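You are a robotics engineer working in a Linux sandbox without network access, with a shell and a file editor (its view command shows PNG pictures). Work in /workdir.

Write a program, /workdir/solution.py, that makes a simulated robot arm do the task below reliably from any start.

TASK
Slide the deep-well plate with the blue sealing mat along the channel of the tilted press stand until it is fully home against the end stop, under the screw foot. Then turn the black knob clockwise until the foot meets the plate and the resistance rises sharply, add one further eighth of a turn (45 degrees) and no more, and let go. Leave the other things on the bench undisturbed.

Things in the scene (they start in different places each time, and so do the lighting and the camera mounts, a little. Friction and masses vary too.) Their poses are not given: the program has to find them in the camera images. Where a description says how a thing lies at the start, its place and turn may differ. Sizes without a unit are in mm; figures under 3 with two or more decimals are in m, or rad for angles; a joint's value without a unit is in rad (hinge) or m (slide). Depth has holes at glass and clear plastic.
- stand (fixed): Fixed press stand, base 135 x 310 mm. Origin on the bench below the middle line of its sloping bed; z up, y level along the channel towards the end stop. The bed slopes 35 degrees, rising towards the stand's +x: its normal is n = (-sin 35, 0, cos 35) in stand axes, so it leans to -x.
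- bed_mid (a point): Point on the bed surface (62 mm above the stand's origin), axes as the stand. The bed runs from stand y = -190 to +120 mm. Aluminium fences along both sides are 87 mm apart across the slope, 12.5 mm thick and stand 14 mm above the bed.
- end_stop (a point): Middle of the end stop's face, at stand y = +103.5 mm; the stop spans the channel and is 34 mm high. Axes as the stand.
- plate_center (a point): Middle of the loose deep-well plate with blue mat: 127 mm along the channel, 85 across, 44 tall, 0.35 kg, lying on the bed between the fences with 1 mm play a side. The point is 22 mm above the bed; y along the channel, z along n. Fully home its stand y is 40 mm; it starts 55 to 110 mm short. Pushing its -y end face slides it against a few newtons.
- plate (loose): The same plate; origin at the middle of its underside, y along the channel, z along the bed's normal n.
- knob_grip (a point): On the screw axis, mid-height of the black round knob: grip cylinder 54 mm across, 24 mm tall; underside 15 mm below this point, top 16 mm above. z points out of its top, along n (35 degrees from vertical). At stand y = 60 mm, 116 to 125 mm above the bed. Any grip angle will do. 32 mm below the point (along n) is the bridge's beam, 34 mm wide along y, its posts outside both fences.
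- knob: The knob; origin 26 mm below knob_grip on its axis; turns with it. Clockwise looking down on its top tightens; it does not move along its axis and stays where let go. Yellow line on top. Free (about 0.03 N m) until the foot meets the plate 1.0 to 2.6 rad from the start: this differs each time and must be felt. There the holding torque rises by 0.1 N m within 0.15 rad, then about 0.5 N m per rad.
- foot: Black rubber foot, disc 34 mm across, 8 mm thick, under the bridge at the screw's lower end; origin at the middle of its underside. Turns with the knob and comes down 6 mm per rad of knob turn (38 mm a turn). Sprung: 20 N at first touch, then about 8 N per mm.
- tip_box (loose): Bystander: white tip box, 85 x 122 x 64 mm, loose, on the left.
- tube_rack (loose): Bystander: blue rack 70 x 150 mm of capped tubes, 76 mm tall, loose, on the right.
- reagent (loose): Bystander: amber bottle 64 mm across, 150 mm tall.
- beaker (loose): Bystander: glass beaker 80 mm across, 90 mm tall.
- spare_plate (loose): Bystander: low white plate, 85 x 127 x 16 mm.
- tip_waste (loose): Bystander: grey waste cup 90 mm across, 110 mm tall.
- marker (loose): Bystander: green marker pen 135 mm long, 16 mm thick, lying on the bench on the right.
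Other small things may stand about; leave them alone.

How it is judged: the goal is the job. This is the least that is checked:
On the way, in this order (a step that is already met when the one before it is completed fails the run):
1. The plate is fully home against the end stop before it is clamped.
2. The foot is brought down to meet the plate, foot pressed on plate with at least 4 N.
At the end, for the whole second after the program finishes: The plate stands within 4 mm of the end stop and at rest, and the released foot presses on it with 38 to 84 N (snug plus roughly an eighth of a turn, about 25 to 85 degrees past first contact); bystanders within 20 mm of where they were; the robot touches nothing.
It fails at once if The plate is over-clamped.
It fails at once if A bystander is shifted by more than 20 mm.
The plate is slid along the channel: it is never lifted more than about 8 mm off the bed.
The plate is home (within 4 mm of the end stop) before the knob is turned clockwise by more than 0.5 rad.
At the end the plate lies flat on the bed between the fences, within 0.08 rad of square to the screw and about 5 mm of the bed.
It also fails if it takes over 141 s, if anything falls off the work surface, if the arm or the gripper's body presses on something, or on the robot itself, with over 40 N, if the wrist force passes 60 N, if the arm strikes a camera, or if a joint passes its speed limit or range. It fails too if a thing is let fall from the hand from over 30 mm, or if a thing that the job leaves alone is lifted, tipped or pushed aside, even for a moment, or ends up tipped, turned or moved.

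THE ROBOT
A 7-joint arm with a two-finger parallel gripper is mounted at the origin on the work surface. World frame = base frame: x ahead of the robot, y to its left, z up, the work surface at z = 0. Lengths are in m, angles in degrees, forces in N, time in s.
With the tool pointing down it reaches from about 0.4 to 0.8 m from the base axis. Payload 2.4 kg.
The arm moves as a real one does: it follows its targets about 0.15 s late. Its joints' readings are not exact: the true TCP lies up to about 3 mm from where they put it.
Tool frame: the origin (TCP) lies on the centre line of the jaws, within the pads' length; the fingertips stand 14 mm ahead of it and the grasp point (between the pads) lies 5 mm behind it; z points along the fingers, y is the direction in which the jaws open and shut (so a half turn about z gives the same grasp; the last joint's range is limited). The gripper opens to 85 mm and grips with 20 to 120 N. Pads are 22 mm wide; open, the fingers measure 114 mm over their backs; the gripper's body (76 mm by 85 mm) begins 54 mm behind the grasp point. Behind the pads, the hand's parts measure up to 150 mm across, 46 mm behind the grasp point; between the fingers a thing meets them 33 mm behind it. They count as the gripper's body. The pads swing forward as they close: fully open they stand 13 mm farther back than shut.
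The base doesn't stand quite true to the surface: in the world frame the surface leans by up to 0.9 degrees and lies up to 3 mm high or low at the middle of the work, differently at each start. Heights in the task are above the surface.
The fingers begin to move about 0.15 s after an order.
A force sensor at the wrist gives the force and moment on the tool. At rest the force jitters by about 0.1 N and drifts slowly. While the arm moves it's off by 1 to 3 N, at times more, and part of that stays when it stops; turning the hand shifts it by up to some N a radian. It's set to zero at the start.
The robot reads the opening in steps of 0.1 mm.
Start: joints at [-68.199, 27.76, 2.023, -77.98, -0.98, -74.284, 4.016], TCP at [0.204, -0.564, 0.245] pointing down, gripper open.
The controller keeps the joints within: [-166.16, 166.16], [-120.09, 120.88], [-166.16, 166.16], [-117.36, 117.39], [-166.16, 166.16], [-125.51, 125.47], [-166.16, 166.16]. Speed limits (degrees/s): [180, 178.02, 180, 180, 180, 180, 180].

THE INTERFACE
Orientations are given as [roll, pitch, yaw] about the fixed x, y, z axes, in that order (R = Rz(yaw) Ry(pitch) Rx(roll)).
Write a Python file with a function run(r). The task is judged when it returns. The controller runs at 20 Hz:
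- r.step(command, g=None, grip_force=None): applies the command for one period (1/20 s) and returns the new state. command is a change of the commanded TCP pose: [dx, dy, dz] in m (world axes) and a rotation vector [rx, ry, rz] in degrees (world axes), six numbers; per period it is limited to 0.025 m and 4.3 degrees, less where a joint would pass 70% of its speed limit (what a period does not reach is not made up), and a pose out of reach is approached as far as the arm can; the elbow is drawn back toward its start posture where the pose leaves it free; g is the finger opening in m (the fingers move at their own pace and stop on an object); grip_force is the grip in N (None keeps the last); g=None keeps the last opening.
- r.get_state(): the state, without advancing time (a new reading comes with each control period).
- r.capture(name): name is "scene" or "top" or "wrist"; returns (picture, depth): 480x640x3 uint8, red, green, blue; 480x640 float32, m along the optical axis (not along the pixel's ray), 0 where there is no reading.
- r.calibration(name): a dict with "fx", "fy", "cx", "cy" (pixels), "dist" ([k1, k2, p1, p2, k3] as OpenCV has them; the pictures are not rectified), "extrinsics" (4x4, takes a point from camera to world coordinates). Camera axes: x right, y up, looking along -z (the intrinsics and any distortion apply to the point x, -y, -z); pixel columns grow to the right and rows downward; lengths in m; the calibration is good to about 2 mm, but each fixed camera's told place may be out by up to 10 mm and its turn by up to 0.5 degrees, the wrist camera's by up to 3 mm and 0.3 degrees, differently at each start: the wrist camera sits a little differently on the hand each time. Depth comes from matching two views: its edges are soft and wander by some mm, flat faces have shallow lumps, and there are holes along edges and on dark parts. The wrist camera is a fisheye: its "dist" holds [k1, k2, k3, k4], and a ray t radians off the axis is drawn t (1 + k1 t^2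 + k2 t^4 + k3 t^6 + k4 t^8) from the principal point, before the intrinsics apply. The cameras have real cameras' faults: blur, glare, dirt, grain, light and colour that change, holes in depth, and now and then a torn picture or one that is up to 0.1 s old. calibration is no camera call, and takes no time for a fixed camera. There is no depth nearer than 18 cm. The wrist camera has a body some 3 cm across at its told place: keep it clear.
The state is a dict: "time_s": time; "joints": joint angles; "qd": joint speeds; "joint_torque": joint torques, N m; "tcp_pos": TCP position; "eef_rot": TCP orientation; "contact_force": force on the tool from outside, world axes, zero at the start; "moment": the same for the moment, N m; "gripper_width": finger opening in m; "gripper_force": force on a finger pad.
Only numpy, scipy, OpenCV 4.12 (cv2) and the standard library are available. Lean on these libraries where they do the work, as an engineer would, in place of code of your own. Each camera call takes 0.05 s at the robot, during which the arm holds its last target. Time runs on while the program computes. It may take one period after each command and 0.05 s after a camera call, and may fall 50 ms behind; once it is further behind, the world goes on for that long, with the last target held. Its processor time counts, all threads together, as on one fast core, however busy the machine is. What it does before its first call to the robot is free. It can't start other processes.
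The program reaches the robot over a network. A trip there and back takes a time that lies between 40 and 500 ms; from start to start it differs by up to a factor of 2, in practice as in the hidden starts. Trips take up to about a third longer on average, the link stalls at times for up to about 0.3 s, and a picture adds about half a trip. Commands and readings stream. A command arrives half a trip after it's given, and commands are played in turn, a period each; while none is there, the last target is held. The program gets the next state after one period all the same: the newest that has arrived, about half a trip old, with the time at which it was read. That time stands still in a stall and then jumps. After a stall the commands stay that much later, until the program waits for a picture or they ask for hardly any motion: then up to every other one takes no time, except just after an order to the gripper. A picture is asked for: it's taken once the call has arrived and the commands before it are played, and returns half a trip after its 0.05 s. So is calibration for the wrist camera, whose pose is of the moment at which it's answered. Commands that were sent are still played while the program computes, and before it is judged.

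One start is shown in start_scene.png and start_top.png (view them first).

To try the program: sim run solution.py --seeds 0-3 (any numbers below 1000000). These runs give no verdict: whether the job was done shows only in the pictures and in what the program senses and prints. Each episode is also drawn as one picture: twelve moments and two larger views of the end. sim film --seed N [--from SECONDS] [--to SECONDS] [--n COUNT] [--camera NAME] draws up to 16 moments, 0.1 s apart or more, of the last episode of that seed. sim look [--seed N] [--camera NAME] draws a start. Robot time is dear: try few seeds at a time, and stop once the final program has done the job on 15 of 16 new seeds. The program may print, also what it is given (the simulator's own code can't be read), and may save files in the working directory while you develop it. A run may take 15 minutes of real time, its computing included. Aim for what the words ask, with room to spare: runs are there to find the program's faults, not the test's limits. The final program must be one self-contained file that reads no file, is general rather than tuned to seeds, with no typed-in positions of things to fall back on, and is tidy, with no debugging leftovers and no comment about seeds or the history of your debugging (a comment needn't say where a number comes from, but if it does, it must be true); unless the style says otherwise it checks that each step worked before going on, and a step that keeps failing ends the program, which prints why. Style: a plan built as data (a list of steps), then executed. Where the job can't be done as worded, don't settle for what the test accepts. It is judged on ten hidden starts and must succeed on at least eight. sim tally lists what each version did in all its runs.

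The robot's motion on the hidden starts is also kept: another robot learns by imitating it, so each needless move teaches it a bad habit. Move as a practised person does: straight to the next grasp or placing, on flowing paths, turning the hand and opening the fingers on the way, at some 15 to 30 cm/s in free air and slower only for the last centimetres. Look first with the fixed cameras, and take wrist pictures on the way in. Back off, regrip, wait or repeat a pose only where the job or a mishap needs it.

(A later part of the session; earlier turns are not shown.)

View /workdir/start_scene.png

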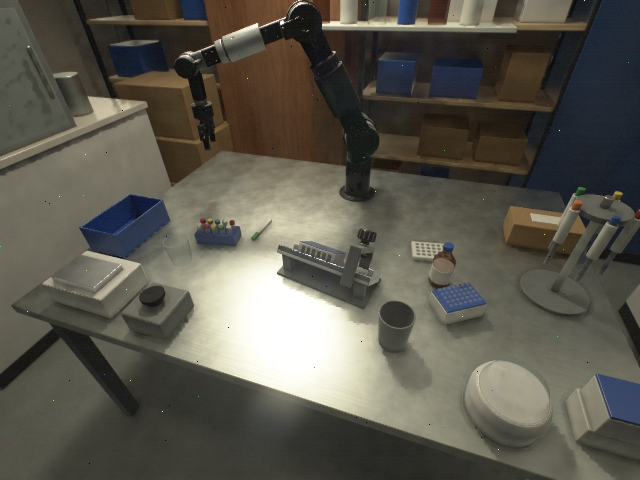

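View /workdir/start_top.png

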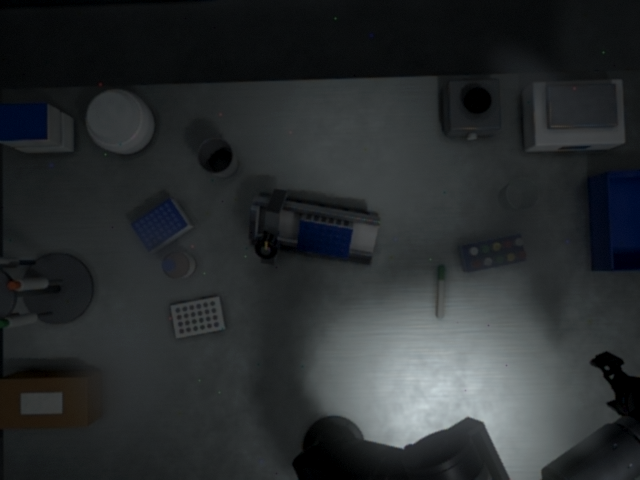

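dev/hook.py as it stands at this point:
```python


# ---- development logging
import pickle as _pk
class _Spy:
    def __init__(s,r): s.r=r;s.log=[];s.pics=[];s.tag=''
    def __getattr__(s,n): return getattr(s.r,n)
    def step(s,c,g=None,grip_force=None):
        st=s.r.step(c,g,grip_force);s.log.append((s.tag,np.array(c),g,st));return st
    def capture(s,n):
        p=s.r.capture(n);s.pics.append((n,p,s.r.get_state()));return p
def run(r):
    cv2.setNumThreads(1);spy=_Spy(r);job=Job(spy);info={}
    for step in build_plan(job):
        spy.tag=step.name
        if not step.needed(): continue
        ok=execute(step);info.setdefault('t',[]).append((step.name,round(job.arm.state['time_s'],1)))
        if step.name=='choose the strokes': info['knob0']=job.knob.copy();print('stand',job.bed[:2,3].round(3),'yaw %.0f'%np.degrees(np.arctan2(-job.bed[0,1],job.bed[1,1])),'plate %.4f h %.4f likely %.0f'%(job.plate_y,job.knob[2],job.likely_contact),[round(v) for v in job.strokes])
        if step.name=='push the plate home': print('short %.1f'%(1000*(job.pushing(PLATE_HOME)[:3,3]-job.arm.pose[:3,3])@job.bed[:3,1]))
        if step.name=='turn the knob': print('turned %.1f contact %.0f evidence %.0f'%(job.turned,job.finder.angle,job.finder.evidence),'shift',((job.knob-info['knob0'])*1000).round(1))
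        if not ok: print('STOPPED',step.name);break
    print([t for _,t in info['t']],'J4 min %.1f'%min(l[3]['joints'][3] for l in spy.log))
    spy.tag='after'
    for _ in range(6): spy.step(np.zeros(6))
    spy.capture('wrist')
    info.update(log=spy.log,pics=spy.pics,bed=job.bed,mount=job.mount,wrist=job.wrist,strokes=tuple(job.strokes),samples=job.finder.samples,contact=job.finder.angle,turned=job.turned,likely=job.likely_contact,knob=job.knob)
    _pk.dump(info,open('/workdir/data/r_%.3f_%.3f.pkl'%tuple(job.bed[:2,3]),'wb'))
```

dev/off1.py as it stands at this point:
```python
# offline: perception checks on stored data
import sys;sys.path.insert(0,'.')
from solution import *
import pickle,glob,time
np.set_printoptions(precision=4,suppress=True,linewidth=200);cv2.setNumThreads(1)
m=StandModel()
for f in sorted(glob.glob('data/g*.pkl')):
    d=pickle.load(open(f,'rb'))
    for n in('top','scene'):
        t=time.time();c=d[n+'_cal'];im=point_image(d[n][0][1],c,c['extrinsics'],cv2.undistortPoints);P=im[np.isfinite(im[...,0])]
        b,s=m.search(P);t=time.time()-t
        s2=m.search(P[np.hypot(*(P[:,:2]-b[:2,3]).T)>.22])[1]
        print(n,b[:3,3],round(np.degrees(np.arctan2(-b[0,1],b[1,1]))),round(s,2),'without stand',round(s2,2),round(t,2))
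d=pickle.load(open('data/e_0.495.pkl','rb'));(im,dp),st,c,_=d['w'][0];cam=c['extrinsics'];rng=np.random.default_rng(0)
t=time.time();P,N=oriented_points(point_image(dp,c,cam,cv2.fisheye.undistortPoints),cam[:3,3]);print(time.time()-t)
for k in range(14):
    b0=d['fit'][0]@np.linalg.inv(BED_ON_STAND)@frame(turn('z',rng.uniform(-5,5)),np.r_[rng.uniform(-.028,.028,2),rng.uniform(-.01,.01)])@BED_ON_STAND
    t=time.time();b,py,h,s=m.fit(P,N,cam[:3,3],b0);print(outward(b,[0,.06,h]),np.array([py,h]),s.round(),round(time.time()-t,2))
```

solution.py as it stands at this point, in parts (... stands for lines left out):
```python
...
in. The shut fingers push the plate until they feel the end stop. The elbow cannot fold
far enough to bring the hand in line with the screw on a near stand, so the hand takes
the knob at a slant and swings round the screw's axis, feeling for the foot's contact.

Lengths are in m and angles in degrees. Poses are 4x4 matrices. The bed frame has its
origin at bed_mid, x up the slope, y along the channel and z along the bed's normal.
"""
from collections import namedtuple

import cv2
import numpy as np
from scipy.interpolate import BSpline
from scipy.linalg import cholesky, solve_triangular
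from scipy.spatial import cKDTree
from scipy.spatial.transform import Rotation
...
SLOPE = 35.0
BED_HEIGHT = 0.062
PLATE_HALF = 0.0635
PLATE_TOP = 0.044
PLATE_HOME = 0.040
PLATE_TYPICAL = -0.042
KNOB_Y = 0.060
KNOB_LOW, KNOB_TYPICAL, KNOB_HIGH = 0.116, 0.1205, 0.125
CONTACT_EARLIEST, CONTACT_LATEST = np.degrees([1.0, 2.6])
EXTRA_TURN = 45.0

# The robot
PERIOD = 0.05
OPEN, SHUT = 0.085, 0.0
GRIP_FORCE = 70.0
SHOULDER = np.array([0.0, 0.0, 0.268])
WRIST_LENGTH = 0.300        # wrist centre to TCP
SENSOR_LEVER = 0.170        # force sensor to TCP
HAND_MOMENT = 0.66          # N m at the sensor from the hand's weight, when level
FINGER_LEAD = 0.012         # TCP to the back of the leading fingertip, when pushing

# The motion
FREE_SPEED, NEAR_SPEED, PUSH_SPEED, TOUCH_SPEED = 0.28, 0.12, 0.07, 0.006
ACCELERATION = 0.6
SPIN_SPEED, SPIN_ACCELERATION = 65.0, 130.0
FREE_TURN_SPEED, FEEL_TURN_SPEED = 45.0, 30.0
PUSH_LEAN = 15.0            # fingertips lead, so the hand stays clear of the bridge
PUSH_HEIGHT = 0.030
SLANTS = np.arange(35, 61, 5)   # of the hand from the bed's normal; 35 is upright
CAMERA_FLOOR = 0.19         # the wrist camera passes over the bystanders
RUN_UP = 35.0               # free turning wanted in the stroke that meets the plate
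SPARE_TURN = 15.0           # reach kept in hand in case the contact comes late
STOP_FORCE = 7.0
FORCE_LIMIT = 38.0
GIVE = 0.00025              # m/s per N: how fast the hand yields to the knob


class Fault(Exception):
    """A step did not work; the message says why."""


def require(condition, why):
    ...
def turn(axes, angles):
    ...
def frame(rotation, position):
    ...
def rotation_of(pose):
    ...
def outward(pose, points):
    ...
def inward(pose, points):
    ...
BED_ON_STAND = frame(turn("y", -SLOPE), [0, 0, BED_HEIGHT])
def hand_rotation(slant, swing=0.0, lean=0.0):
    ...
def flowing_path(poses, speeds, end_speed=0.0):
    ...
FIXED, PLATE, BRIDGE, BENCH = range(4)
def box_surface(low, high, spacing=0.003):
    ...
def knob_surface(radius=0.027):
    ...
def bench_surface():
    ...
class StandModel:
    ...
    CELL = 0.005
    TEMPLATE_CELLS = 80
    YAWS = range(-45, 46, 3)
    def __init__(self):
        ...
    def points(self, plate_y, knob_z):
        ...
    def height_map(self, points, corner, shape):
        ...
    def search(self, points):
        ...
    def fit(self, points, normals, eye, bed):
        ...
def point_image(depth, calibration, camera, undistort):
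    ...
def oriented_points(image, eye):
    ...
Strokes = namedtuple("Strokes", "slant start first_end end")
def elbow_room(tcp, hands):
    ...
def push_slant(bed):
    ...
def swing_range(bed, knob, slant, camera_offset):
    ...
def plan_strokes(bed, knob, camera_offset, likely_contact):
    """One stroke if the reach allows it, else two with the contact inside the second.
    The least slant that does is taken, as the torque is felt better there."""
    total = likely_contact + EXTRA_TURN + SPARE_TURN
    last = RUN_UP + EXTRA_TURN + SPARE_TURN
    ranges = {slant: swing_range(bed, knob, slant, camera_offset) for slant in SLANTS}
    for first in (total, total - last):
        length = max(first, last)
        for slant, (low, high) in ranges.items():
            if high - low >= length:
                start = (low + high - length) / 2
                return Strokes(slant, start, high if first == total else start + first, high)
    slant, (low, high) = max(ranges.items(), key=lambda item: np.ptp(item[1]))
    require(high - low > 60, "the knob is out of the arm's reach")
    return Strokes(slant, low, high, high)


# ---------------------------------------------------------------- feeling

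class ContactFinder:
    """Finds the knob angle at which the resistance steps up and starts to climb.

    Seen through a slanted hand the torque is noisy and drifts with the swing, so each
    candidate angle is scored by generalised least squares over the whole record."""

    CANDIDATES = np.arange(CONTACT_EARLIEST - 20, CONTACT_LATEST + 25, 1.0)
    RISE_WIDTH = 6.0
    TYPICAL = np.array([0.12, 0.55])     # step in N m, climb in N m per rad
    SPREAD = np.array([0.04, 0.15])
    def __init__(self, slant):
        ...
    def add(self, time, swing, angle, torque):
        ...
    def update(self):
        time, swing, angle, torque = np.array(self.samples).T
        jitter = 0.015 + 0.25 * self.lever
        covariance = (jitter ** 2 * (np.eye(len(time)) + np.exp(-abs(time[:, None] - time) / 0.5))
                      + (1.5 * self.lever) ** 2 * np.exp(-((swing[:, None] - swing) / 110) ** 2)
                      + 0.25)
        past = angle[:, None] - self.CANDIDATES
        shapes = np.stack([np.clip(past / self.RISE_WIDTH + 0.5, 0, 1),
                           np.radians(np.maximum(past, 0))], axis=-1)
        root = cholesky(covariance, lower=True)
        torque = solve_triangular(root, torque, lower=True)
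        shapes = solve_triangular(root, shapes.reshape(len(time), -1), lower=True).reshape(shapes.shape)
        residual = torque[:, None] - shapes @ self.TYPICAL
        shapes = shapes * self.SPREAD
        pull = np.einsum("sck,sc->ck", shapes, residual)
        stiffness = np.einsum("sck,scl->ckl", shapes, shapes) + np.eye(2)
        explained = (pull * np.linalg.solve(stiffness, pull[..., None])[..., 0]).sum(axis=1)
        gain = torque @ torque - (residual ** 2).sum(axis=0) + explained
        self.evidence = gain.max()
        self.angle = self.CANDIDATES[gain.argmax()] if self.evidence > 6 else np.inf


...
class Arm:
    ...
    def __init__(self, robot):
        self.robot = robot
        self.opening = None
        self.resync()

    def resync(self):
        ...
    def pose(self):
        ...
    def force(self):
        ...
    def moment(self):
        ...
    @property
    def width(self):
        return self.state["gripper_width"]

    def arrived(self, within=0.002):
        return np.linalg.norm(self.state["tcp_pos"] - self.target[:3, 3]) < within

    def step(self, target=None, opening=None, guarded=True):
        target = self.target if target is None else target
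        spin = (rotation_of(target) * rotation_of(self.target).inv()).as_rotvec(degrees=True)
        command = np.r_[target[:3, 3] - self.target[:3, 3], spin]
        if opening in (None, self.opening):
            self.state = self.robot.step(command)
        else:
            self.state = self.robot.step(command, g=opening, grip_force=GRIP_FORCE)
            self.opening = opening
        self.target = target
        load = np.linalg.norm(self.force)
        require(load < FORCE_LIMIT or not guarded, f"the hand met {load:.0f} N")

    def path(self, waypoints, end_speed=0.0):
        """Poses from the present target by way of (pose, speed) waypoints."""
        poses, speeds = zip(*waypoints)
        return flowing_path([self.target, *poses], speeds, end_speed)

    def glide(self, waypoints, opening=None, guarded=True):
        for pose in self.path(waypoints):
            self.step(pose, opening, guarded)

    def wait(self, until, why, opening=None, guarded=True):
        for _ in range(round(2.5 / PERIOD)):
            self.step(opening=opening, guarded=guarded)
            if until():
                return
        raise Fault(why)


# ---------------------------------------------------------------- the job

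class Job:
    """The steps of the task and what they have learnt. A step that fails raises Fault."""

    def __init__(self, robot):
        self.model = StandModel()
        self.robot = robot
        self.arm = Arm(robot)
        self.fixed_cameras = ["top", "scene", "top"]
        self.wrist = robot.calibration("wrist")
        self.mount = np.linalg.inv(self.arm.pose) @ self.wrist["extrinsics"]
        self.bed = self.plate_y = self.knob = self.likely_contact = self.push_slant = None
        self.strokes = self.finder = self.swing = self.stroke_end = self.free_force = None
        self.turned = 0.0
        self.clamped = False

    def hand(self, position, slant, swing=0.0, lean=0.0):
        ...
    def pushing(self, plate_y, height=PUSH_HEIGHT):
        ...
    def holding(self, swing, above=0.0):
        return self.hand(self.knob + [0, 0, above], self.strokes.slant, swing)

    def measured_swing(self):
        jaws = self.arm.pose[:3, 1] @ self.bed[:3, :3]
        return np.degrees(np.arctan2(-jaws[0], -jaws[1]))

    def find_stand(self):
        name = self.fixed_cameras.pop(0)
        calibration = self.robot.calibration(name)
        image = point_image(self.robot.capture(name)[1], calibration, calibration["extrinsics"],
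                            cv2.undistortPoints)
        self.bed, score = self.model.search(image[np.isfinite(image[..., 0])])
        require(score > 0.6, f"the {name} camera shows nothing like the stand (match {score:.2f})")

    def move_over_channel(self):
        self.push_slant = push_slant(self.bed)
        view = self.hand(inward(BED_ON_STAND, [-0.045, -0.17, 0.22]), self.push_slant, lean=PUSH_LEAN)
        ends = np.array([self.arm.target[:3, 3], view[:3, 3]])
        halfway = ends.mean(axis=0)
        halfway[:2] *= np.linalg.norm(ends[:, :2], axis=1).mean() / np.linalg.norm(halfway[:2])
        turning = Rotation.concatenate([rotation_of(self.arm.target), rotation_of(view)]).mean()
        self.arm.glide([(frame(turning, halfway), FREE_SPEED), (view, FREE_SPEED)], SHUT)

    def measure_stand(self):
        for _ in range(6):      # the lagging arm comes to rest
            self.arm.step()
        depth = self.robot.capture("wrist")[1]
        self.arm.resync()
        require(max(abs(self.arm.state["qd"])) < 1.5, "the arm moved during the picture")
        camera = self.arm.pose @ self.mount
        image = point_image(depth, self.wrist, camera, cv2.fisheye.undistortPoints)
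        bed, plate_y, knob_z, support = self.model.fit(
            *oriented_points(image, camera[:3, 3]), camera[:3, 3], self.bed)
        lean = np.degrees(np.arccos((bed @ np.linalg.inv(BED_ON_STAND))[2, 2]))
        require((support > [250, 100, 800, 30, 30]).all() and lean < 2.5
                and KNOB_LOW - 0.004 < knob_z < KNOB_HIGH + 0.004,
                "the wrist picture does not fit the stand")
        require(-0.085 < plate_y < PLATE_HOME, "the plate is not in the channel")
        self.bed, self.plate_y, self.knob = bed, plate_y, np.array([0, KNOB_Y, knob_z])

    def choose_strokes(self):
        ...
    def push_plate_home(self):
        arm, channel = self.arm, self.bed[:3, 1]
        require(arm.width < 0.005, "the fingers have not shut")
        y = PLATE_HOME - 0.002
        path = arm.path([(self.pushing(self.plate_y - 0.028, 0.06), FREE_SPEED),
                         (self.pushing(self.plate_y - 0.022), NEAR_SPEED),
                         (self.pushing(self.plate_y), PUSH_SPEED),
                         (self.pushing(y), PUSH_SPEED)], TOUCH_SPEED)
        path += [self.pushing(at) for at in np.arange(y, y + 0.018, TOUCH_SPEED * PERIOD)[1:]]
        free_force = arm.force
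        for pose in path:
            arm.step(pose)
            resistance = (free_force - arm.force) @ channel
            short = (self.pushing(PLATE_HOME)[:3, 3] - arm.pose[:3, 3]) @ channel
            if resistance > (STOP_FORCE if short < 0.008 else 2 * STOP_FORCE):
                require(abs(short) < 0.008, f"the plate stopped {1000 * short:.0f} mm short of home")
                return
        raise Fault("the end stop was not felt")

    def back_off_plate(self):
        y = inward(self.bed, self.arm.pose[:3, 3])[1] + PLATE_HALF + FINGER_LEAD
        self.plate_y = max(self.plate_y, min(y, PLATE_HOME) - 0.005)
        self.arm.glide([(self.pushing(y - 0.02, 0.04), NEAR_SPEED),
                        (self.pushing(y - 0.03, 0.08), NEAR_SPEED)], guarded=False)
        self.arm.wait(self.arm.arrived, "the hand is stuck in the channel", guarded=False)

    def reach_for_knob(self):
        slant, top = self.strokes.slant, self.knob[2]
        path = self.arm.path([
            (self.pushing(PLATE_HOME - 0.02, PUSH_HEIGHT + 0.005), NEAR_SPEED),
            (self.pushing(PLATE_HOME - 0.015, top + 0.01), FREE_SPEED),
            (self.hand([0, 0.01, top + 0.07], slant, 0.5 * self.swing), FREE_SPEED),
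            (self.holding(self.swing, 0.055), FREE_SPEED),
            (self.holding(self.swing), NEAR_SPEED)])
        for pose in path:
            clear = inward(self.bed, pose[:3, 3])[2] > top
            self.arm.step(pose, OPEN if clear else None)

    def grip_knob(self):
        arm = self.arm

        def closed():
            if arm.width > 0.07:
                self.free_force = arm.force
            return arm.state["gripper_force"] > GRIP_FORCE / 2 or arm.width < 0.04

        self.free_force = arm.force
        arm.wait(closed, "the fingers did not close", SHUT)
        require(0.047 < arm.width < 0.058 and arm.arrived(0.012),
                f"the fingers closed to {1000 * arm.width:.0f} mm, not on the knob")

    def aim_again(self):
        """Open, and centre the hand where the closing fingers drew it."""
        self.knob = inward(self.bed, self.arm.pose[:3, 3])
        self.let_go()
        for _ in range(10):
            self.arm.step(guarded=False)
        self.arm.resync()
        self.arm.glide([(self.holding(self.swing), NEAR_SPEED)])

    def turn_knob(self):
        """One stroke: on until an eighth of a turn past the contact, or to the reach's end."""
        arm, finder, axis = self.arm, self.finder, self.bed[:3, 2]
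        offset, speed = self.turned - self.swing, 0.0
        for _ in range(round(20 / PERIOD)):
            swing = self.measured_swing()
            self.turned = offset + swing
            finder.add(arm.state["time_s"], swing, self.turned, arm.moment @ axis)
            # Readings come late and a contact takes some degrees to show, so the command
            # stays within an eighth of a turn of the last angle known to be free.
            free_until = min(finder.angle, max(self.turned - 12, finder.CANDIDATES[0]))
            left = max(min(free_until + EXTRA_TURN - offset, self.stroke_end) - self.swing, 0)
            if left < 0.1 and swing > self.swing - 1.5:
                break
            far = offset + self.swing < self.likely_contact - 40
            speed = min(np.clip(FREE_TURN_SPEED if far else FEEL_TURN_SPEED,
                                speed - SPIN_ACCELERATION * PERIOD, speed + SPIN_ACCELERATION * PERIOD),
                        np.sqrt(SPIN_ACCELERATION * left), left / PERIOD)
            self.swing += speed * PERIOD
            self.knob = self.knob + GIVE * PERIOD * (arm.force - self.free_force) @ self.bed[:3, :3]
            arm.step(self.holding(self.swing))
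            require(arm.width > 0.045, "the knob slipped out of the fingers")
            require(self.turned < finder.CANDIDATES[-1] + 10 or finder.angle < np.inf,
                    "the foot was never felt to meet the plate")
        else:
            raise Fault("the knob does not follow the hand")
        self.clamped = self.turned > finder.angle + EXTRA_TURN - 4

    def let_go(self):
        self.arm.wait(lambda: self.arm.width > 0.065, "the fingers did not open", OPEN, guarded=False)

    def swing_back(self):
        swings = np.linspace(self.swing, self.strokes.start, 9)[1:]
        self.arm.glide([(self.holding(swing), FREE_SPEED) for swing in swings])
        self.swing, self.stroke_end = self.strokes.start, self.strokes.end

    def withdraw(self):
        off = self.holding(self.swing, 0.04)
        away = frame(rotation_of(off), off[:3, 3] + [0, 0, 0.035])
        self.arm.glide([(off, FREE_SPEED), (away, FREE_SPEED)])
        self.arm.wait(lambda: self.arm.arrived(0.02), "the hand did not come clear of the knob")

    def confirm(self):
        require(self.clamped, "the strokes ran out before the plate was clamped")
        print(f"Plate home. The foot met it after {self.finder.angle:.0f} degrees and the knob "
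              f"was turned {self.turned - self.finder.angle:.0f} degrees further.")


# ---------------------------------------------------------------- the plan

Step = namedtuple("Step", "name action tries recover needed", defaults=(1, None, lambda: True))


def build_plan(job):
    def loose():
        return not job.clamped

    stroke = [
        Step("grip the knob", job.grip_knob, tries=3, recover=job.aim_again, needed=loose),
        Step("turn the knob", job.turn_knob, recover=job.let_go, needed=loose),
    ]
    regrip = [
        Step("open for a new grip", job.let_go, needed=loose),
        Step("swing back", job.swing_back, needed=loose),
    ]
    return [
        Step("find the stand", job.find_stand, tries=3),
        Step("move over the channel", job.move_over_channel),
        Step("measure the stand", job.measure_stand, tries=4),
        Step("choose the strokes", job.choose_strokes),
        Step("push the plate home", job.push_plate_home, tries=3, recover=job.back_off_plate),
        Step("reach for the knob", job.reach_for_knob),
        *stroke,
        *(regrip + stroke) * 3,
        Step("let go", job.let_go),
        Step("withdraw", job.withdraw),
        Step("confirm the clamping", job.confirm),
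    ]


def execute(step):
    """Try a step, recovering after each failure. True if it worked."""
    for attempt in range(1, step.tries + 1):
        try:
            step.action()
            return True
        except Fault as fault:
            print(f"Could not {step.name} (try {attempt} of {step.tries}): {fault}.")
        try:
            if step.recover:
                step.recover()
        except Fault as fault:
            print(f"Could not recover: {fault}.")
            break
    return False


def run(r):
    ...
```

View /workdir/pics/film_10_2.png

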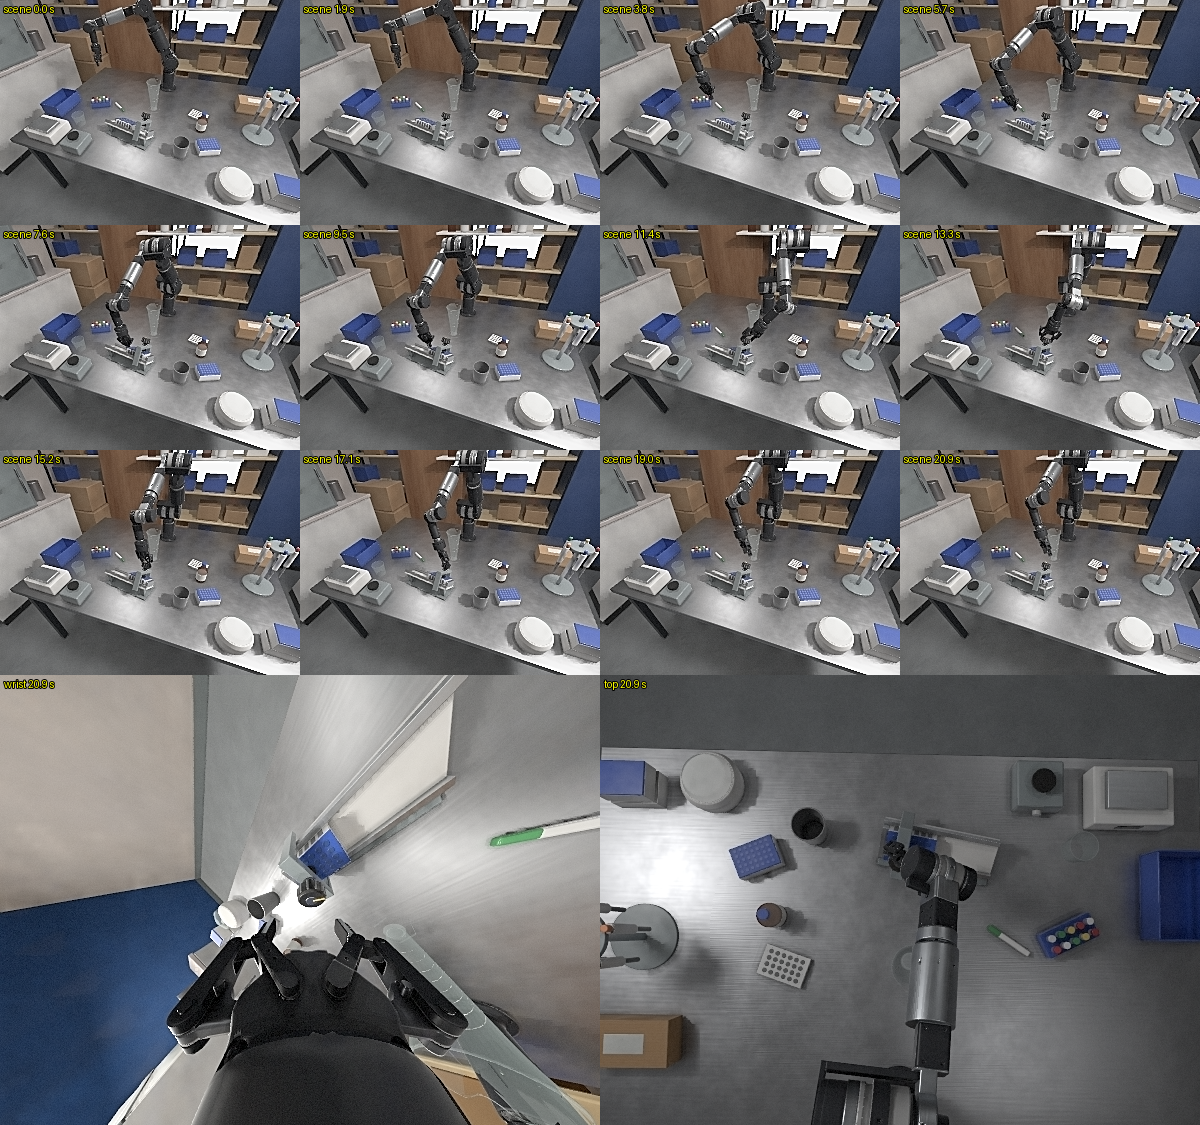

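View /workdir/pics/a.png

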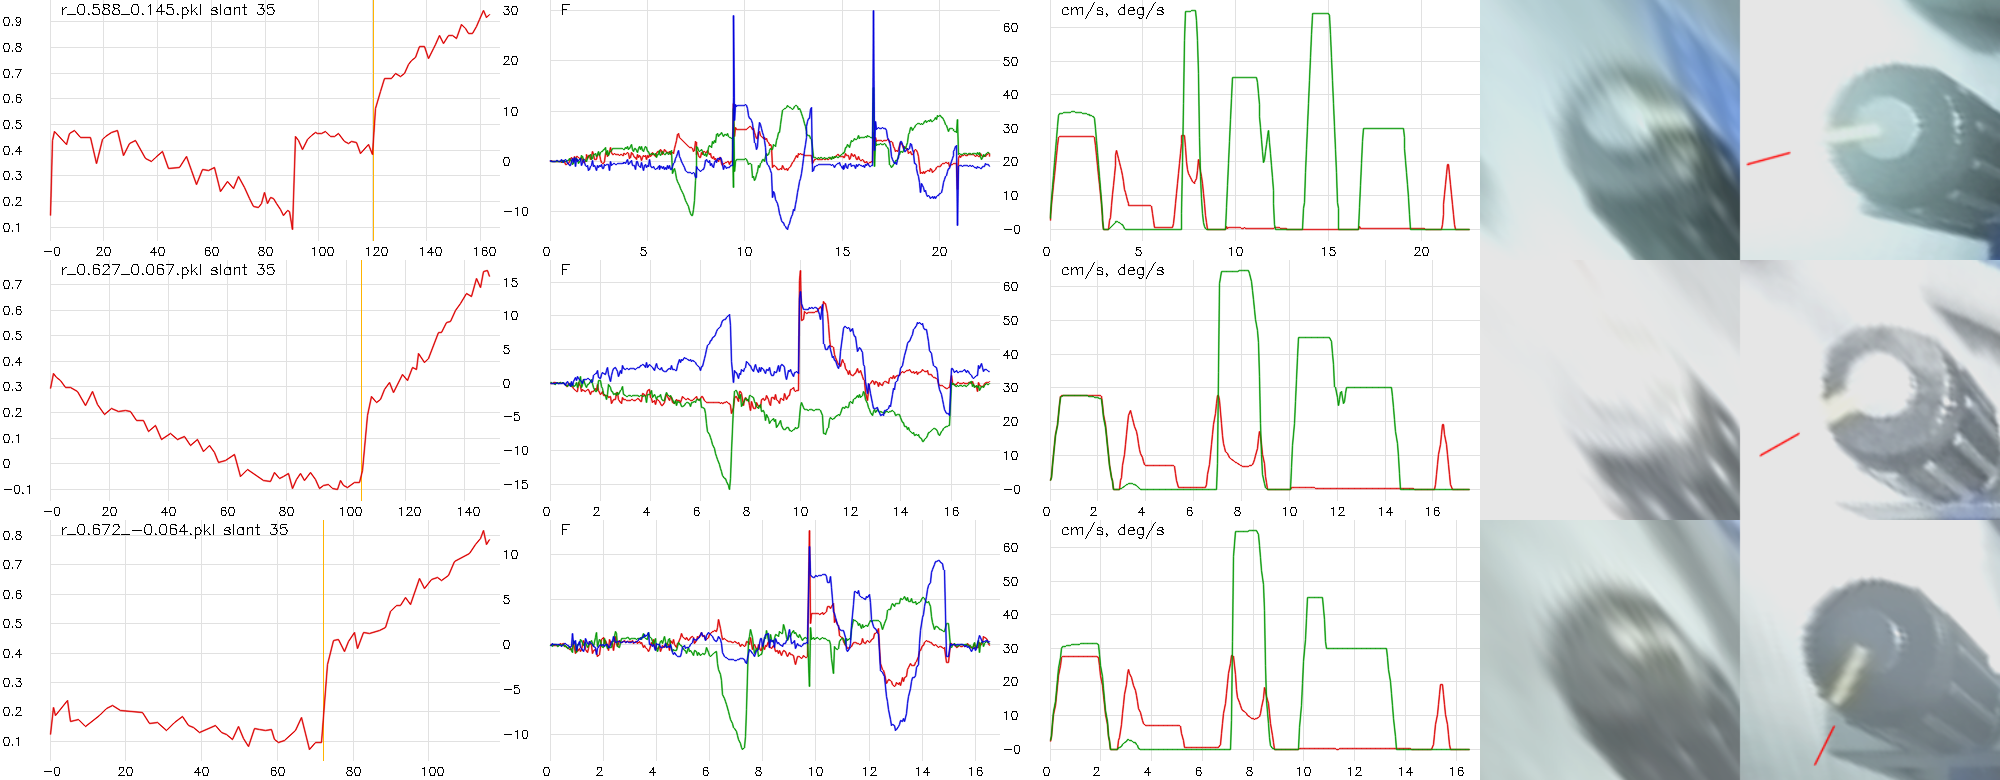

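```bash
cd /workdir; python3 - <<'E'
s=open('solution.py').read()
def rep(a,b):
    global s
    assert s.count(a)==1,(a,s.count(a)); s=s.replace(a,b)
def between(a,b,new):
    global s
    i=s.index(a);j=s.index(b,i); s=s[:i]+new+s[j:]
rep("GRIP_FORCE = 70.0\n","CLOSING_FORCE, HOLDING_FORCE = 30.0, 70.0\n")
rep("FINGER_LEAD = 0.012 ","FINGER_LEAD = 0.0135")
rep("SPIN_SPEED, SPIN_ACCELERATION = 65.0, 130.0\nFREE_TURN_SPEED, FEEL_TURN_SPEED = 45.0, 30.0\n","SPIN_SPEED = 68.0\nTURN_SPEED, TURN_ACCELERATION = 34.0, 100.0\n")
rep("RUN_UP = 35.0","RUN_UP = 40.0");rep("SPARE_TURN = 15.0","SPARE_TURN = 10.0")
rep("STOP_FORCE = 7.0\nFORCE_LIMIT = 38.0\nGIVE = 0.00025 ","STOP_FORCE = 5.0            # beyond the plate's sliding friction\nJAM_FORCE = 15.0\nFORCE_LIMIT = 35.0\nGIVE = 0.00012 ")
rep("from collections import namedtuple","from collections import deque, namedtuple")
rep("RISE_WIDTH = 6.0","RISE_WIDTH = 4.0")
rep("np.array([0.12, 0.55])  ","np.array([0.20, 0.55])  ");rep("np.array([0.04, 0.15])","np.array([0.08, 0.15])")
rep("(1.5 * self.lever)","(2.5 * self.lever)")
rep('''        self.evidence = gain.max()
        self.angle = self.CANDIDATES[gain.argmax()] if self.evidence > 6 else np.inf
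''','''        # A true contact shows ever more plainly as the knob goes on.
        best, self.evidence = self.CANDIDATES[gain.argmax()], gain.max()
        self.angle = best if self.evidence > 8 + 0.25 * max(angle[-1] - best, 0) else np.inf
''')
rep('''        self.opening = None
''','''        self.order = None
        self.loads = deque([0.0], maxlen=3)
''')
between("    def step(self, target","    def path(",'''    @property
    def gripping(self):
        return self.state["gripper_force"] > CLOSING_FORCE / 2

    def fingers(self, opening, force=CLOSING_FORCE):
        """An order to the gripper, sent with the next step."""
        self.order = {"g": opening, "grip_force": force}

    def step(self, target=None, guarded=True):
        target = self.target if target is None else target
        spin = (rotation_of(target) * rotation_of(self.target).inv()).as_rotvec(degrees=True)
        self.state = self.robot.step(np.r_[target[:3, 3] - self.target[:3, 3], spin], **self.order)
        self.target, self.order = target, {}
        self.loads.append(np.linalg.norm(self.force))
        require(min(self.loads) < FORCE_LIMIT or not guarded, f"the hand met {self.loads[-1]:.0f} N")

''')
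rep("self.order = None","self.order = {}")
between("    def glide(self","# ---------------------------------------------------------------- the job",'''    def glide(self, waypoints, guarded=True):
        for pose in self.path(waypoints):
            self.step(pose, guarded)

    def settle(self):
        """Hold the target for as long as the lagging arm takes to come to rest."""
        for _ in range(round(0.4 / PERIOD)):
            self.step()

    def wait(self, until, why, guarded=True):
        for _ in range(round(2.5 / PERIOD)):
            self.step(guarded=guarded)
            if until():
                return
        raise Fault(why)


''')
rep("        self.arm.glide([(frame(turning, halfway), FREE_SPEED), (view, FREE_SPEED)], SHUT)","        self.arm.fingers(SHUT)\n        self.arm.glide([(frame(turning, halfway), FREE_SPEED), (view, FREE_SPEED)])")
rep('''        for _ in range(6):      # the lagging arm comes to rest
            self.arm.step()
''','''        self.arm.settle()
''')
rep('''        self.turned = 0.0
        self.clamped = False
''','''        self.turned = 0.0           # the knob's angle from the start, as last read
        self.gripped_at = None      # the hand's swing and the knob's angle at the grip
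''')
rep('''    def find_stand(self):''','''    def feel(self):
        """Note the knob's angle and torque from the newest reading."""
        if self.gripped_at and self.arm.gripping:
            swing, (first_swing, first_angle) = self.measured_swing(), self.gripped_at
            self.turned = first_angle + swing - first_swing
            if swing > first_swing + 1.5:
                self.finder.add(self.arm.state["time_s"], swing, self.turned,
                                self.arm.moment @ self.bed[:3, 2])

    def loose(self):
        return self.turned < self.finder.angle + EXTRA_TURN - 6

    def find_stand(self):''')
between("        y = PLATE_HOME - 0.002","    def back_off_plate",'''        path = arm.path([(self.pushing(self.plate_y - 0.028, 0.06), FREE_SPEED),
                         (self.pushing(self.plate_y - 0.022), NEAR_SPEED),
                         (self.pushing(self.plate_y), PUSH_SPEED),
                         (self.pushing(PLATE_HOME), PUSH_SPEED)], TOUCH_SPEED)
        path += [self.pushing(PLATE_HOME + on) for on in np.arange(0, 0.018, TOUCH_SPEED * PERIOD)[1:]]
        home, free_force = self.pushing(PLATE_HOME)[:3, 3], arm.force
        sliding = deque([0.0], maxlen=7)
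        for pose in path:
            arm.step(pose)
            resistance, short = (free_force - arm.force) @ channel, (home - arm.pose[:3, 3]) @ channel
            if short > 0.008:
                sliding.append(resistance)
                require(np.median(sliding) < JAM_FORCE, f"it sticks {1000 * short:.0f} mm short")
            elif resistance > np.median(sliding) + STOP_FORCE:
                require(short > -0.008, "it went on past where the end stop was seen")
                return
        raise Fault("the end stop was not felt")

''')
between("        path = self.arm.path([\n            (self.pushing(PLATE_HOME - 0.02","# ---------------------------------------------------------------- the plan",'''        path = self.arm.path([
            (self.pushing(PLATE_HOME - 0.02, PUSH_HEIGHT + 0.005), NEAR_SPEED),
            (self.hand([0, -0.05, top], self.push_slant, 0.25 * self.swing, PUSH_LEAN), FREE_SPEED),
            (self.hand([0, 0.0, top + 0.065], slant, 0.6 * self.swing), FREE_SPEED),
            (self.holding(self.swing, 0.055), FREE_SPEED),
            (self.holding(self.swing), NEAR_SPEED)])
        clear = np.argmax([inward(self.bed, pose[:3, 3])[2] > top for pose in path])
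        for index, pose in enumerate(path):
            if index == clear:
                self.arm.fingers(OPEN)
            self.arm.step(pose)

    def grip_knob(self):
        arm = self.arm

        def closed():
            if arm.width > 0.07:
                self.free_force = arm.force
            return arm.gripping or arm.width < 0.04

        self.free_force = arm.force
        arm.fingers(SHUT)
        arm.wait(closed, "the fingers did not close")
        require(0.047 < arm.width < 0.064 and arm.arrived(0.012),
                f"the fingers closed to {1000 * arm.width:.0f} mm, not squarely on it")
        arm.fingers(SHUT, HOLDING_FORCE)
        self.gripped_at = self.measured_swing(), self.turned

    def turn_knob(self):
        """One stroke: on until an eighth of a turn past the contact, or to the stroke's end."""
        arm, finder = self.arm, self.finder
        if not self.gripped_at:
            self.grip_knob()
        offset, speed = self.turned - self.swing, 0.0
        for _ in range(round(20 / PERIOD)):
            self.feel()
            # Readings come late and a contact takes some degrees to show, so the command
            # stays within an eighth of a turn of the last angle known to be free.
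            free_until = min(finder.angle, max(self.turned - 8, CONTACT_EARLIEST))
            left = max(min(free_until + EXTRA_TURN - offset, self.stroke_end) - self.swing, 0)
            sure = finder.evidence > 25 or not self.loose()
            if left < 0.01 and (self.swing > self.stroke_end - 0.1
                                or sure and free_until == finder.angle):
                return
            speed = min(speed + TURN_ACCELERATION * PERIOD, TURN_SPEED,
                        np.sqrt(2 * TURN_ACCELERATION * left), left / PERIOD)
            self.swing += speed * PERIOD
            self.knob = self.knob + GIVE * PERIOD * (arm.force - self.free_force) @ self.bed[:3, :3]
            arm.step(self.holding(self.swing))
            require(arm.width > 0.045, "it slipped out of the fingers")
            require(finder.angle < np.inf or self.turned < self.likely_contact + 40,
                    "the foot was not felt to meet the plate")
        raise Fault("it does not follow the hand")

    def let_go(self):
        def opened():
            self.feel()
            return self.arm.width > 0.065

        self.arm.fingers(OPEN)
        self.arm.wait(opened, "the fingers did not open", guarded=False)
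        self.gripped_at = None

    def aim_again(self):
        """Let go, and centre the hand where the fingers had drawn it."""
        self.knob = inward(self.bed, self.arm.pose[:3, 3])
        self.let_go()
        self.arm.settle()
        self.arm.resync()
        self.arm.glide([(self.holding(self.swing), NEAR_SPEED)])

    def swing_back(self):
        swings = np.linspace(self.swing, self.strokes.start, 9)[1:]
        self.arm.glide([(self.holding(swing), FREE_SPEED) for swing in swings])
        self.swing, self.stroke_end = self.strokes.start, self.strokes.end

    def withdraw(self):
        off = self.holding(self.swing, 0.04)
        away = frame(rotation_of(off), off[:3, 3] + [0, 0, 0.035])
        self.arm.glide([(off, FREE_SPEED), (away, FREE_SPEED)])
        self.arm.wait(lambda: self.arm.arrived(0.02), "the hand did not come clear of the knob")

    def confirm(self):
        require(not self.loose(), "the strokes ran out before the plate was clamped")
        print(f"Plate home. The foot met it after {self.finder.angle:.0f} degrees and the knob "
              f"was turned {self.turned - self.finder.angle:.0f} degrees further.")


''')
between("def build_plan","def execute",'''def build_plan(job):
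    stroke = [
        Step("grip the knob", job.grip_knob, tries=3, recover=job.aim_again, needed=job.loose),
        Step("turn the knob", job.turn_knob, tries=2, recover=job.aim_again, needed=job.loose),
        Step("let go", job.let_go, tries=2, needed=lambda: job.gripped_at),
    ]
    further_stroke = [Step("swing back", job.swing_back, needed=job.loose), *stroke]
    return [
        Step("find the stand", job.find_stand, tries=3),
        Step("move over the channel", job.move_over_channel),
        Step("measure the stand", job.measure_stand, tries=4),
        Step("choose the strokes", job.choose_strokes),
        Step("push the plate home", job.push_plate_home, tries=3, recover=job.back_off_plate),
        Step("reach for the knob", job.reach_for_knob),
        *stroke,
        *further_stroke * 3,
        Step("withdraw", job.withdraw),
        Step("confirm the clamping", job.confirm),
    ]


''')
open('solution.py','w').write(s)
s=open('dev/hook.py').read()
s=s.replace("if step.name=='turn the knob'","if step.name=='let go'")
s=s.replace("job=Job(spy);","job=Job(spy);_f=job.model.fit\n    def fit(*a):\n        o=_f(*a);print('support',o[3].round(),'moved',((o[0]-a[3])[:3,3]*1000).round());return o\n    job.model.fit=fit;")
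open('dev/hook.py','w').write(s)
E
cat > dev/off3.py <<'E'
# offline: the contact finder on recorded torque, also with the drift mirrored and with the weak rise of the task text
import sys;sys.path.insert(0,'.')
from solution import *
import pickle,glob,time
recs=[]
for f in sorted(glob.glob('data/r_*')):
    d=pickle.load(open(f,'rb'));S=np.array(d['samples'])
    recs.append((f[7:19],d['strokes'][0],S[np.r_[False,np.diff(S[:,1])>0]],d['contact']))
d=pickle.load(open('data/e_0.495.pkl','rb'));bed=d['fit'][0];S=[]
for _,st in d['log'][305:392]:
    R=turn('xyz',st['eef_rot']).as_matrix();j=R[:,1]@bed[:3,:3];sw=np.degrees(np.arctan2(-j[0],-j[1]))
    if sw>-43.5:S.append((st['time_s'],sw,sw+45,(st['moment']-np.cross(R[:,2],.17*st['contact_force']-[0,0,.66]))@bed[:3,2]))
recs.append(('exp',55,np.array(S),59))
def play(sl,S):
    f=ContactFinder(sl);first=None;ev=0
    for s in S:
        f.add(*s);ev=max(ev,f.evidence)
        if f.angle==np.inf:first=None
        elif first is None:first=s[2]
    return f,first,ev
for n,sl,S,c in recs:
    t=time.time();f,first,_=play(sl,S);t=(time.time()-t)/len(S)
    free=S[S[:,2]<c-4];ev=[play(sl,free*[1,1,1,k])[2] for k in(1,-1)]
    past=S[:,2]-c;near=abs(past)<14;A=np.c_[np.ones(len(S)),past,past>0,np.maximum(past,0)]
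    ok=(past>-35)&(abs(past)>2.5);co=np.linalg.lstsq(A[ok],S[ok,3],rcond=None)[0]
    W=S.copy();W[:,3]+=-np.clip(past/3+.5,0,1)*co[2]-np.maximum(past,0)*co[3]+.1*np.clip(past/8.6+.3,0,1)+.5*np.radians(np.maximum(past-6,0))
    W=W[abs(past)>2];g,gf,_=play(sl,W)
    print(n,sl,'contact %.0f seen +%.0f ev %.0f | false ev %.0f %.0f | step %.2f climb %.2f | weak: err %.0f seen +%.0f ev %.0f | %.1f ms'%(f.angle,first-c,f.evidence,*ev,co[2],np.degrees(co[3]),g.angle-c,(gf or np.nan)-c,g.evidence,t*1000))
E
export OMP_NUM_THREADS=1; python3 dev/off3.py;  for i in 1 2 3 4; do python3 dev/off2.py $i 6 > /tmp/o$i 2>&1 & done; wait; cat /tmp/o? | sort
```

```text
0.588_0.145. 35 contact 121 seen +1 ev 243 | false ev 1 2 | step 0.08 climb -0.16 | weak: err 1 seen +3 ev 565 | 0.8 ms
0.627_0.067. 35 contact 106 seen +2 ev 70 | false ev 1 2 | step 0.25 climb 0.86 | weak: err inf seen +nan ev 4 | 0.6 ms
0.672_-0.064 35 contact 72 seen +1 ev 62 | false ev 2 0 | step 0.25 climb 0.60 | weak: err inf seen +nan ev 10 | 0.6 ms
exp 55 contact 60 seen +3 ev 28 | false ev 1 1 | step 0.19 climb 0.54 | weak: err inf seen +nan ev 6 | 0.5 ms
0.48  0.03 -12 c125 [45, -70, 14, 34] J4 -113..-78 J6 -82..-57 J2min 6 v 51 {'push': 13, 'reach': 12, 'back': 15, 'out': 15}  45 [-102, -107, -113, -112, -112] [2.2, 3.7, 1.9]
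0.48  0.04  16 c 65 [50, -26, -2, 72] J4 -114..-78 J6 -80..-54 J2min 10 v 69 {'push': 13, 'reach': 12, 'back': 15, 'out': 15}  35 [-93, -106, -114, -113, -113] [2.35, 3.35, 1.55]
0.48  0.12  -3 c108 [40, -72, -5, 32] J4 -113..-78 J6 -78..-51 J2min 5 v 53 {'push': 13, 'reach': 12, 'back': 16, 'out': 15}  40 [-106, -110, -113, -112, -113] [2.55, 3.75, 1.95]
0.48  0.12 -11 c137 [35, -84, 14, 20] J4 -113..-78 J6 -79..-49 J2min 5 v 48 {'push': 13, 'reach': 12, 'back': 16, 'out': 15}  45 [-107, -111, -113, -112, -112] [2.5, 3.4, 2.1]
0.48  0.16  -7 c 86 [35, -84, -38, 24] J4 -112..-78 J6 -79..-46 J2min 6 v 48 {'push': 13, 'reach': 12, 'back': 16, 'out': 15}  45 [-107, -111, -111, -112, -112] [2.65, 3.15, 2.1]
0.48  0.16 -12 c144 [35, -91, 13, 26] J4 -113..-78 J6 -83..-45 J2min 6 v 46 {'push': 13, 'reach': 12, 'back': 16, 'out': 15}  45 [-109, -113, -109, -111, -112] [2.65, 3.55, 2.2]
0.48 -0.02  11 c 66 [50, -24, 2, 74] J4 -114..-78 J6 -81..-54 J2min 10 v 70 {'push': 13, 'reach': 12, 'back': 15, 'out': 15}  35 [-92, -106, -114, -113, -112] [2.15, 3.35, 1.55]
0.48 -0.04  10 c111 [50, -22, 49, 76] J4 -114..-78 J6 -83..-55 J2min 9 v 70 {'push': 13, 'reach': 12, 'back': 15, 'out': 15}  35 [-91, -105, -114, -113, -112] [2.05, 3.7, 1.55]
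0.48 -0.05 -15 c 83 [45, -62, -19, 38] J4 -115..-78 J6 -77..-53 J2min 7 v 56 {'push': 13, 'reach': 12, 'back': 15, 'out': 15}  40 [-102, -108, -115, -113, -112] [1.95, 3.3, 1.8]
0.56  0.04  13 c128 [35, -28, 61, 74] J4 -112..-78 J6 -78..-54 J2min 9 v 67 {'push': 13, 'reach': 12, 'back': 16, 'out': 15}  35 [-86, -94, -112, -112, -112] [2.5, 3.55, 1.55]
0.56  0.16  15 c 74 [35, -61, 74, 74] J4 -113..-78 J6 -75..-47 J2min 10 v 61 {'push': 13, 'reach': 12, 'out': 15}  35 [-90, -93, -111, -112, -113] [2.85, 3.35, 1.8]
0.57  0.04  -2 c111 [35, -52, 19, 62] J4 -113..-78 J6 -74..-45 J2min 8 v 63 {'push': 13, 'reach': 12, 'back': 16, 'out': 15}  35 [-92, -98, -109, -112, -113] [2.4, 3.25, 1.7]
0.58 -0.06  -3 c 76 [35, -54, 80, 80] J4 -114..-78 J6 -77..-50 J2min 11 v 64 {'push': 13, 'reach': 12, 'out': 15}  35 [-84, -91, -112, -113, -114] [2.15, 3.6, 1.7]
0.59  0.04  16 c 89 [45, -57, 90, 90] J4 -111..-73 J6 -82..-59 J2min 18 v 62 {'push': 13, 'reach': 13, 'out': 15}  35 [-82, -86, -111, -110, -106] [2.55, 3.6, 1.75]
0.61  0.03   9 c 60 [35, -44, 90, 90] J4 -111..-74 J6 -81..-52 J2min 15 v 63 {'push': 13, 'reach': 12, 'out': 15}  35 [-82, -85, -106, -110, -111] [2.55, 3.25, 1.6]
0.61 -0.06  -2 c119 [35, -36, 42, 88] J4 -113..-77 J6 -79..-49 J2min 12 v 63 {'push': 13, 'reach': 12, 'back': 16, 'out': 15}  35 [-82, -86, -103, -112, -113] [2.25, 3.45, 1.6]
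0.62  0.16   6 c 93 [35, -80, 90, 90] J4 -114..-78 J6 -74..-36 J2min 12 v 55 {'push': 13, 'reach': 12, 'out': 15}  35 [-88, -84, -103, -113, -114] [2.95, 3.65, 2.0]
0.64  0.15   6 c 70 [35, -67, 90, 90] J4 -111..-78 J6 -75..-37 J2min 14 v 55 {'push': 13, 'reach': 12, 'out': 15} glass 49 35 [-86, -82, -96, -110, -111] [2.95, 3.4, 1.85]
0.65  0.05  -6 c130 [35, -99, 90, 90] J4 -113..-78 J6 -74..-35 J2min 12 v 53 {'push': 13, 'reach': 12, 'out': 15} glass 32 35 [-85, -83, -108, -112, -113] [2.6, 3.55, 2.25]
0.65  0.05  -8 c 72 [35, -69, 90, 90] J4 -114..-78 J6 -74..-33 J2min 12 v 56 {'push': 13, 'reach': 12, 'out': 15} glass 22 35 [-86, -87, -95, -113, -114] [2.6, 3.1, 1.85]
0.65 -0.02  -1 c147 [35, -51, 57, 90] J4 -109..-70 J6 -80..-47 J2min 15 v 58 {'push': 13, 'reach': 12, 'back': 16, 'out': 15} glass 37 35 [-81, -79, -99, -108, -109] [2.45, 3.1, 1.7]
0.69  0.03   7 c 67 [35, -62, 90, 90] J4 -101..-58 J6 -86..-49 J2min 21 v 55 {'push': 13, 'reach': 12, 'out': 15} glass 72 35 [-80, -68, -97, -100, -101] [2.75, 3.7, 1.8]
0.69  0.03  -2 c130 [35, -99, 90, 90] J4 -107..-69 J6 -79..-40 J2min 17 v 53 {'push': 13, 'reach': 12, 'out': 15} glass 65 35 [-81, -74, -107, -106, -106] [2.7, 3.05, 2.25]
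0.70 -0.02   5 c121 [35, -88, 90, 90] J4 -109..-53 J6 -89..-42 J2min 22 v 60 {'push': 13, 'reach': 12, 'out': 15} glass 80 35 [-79, -65, -109, -109, -99] [2.65, 3.55, 2.1]
```

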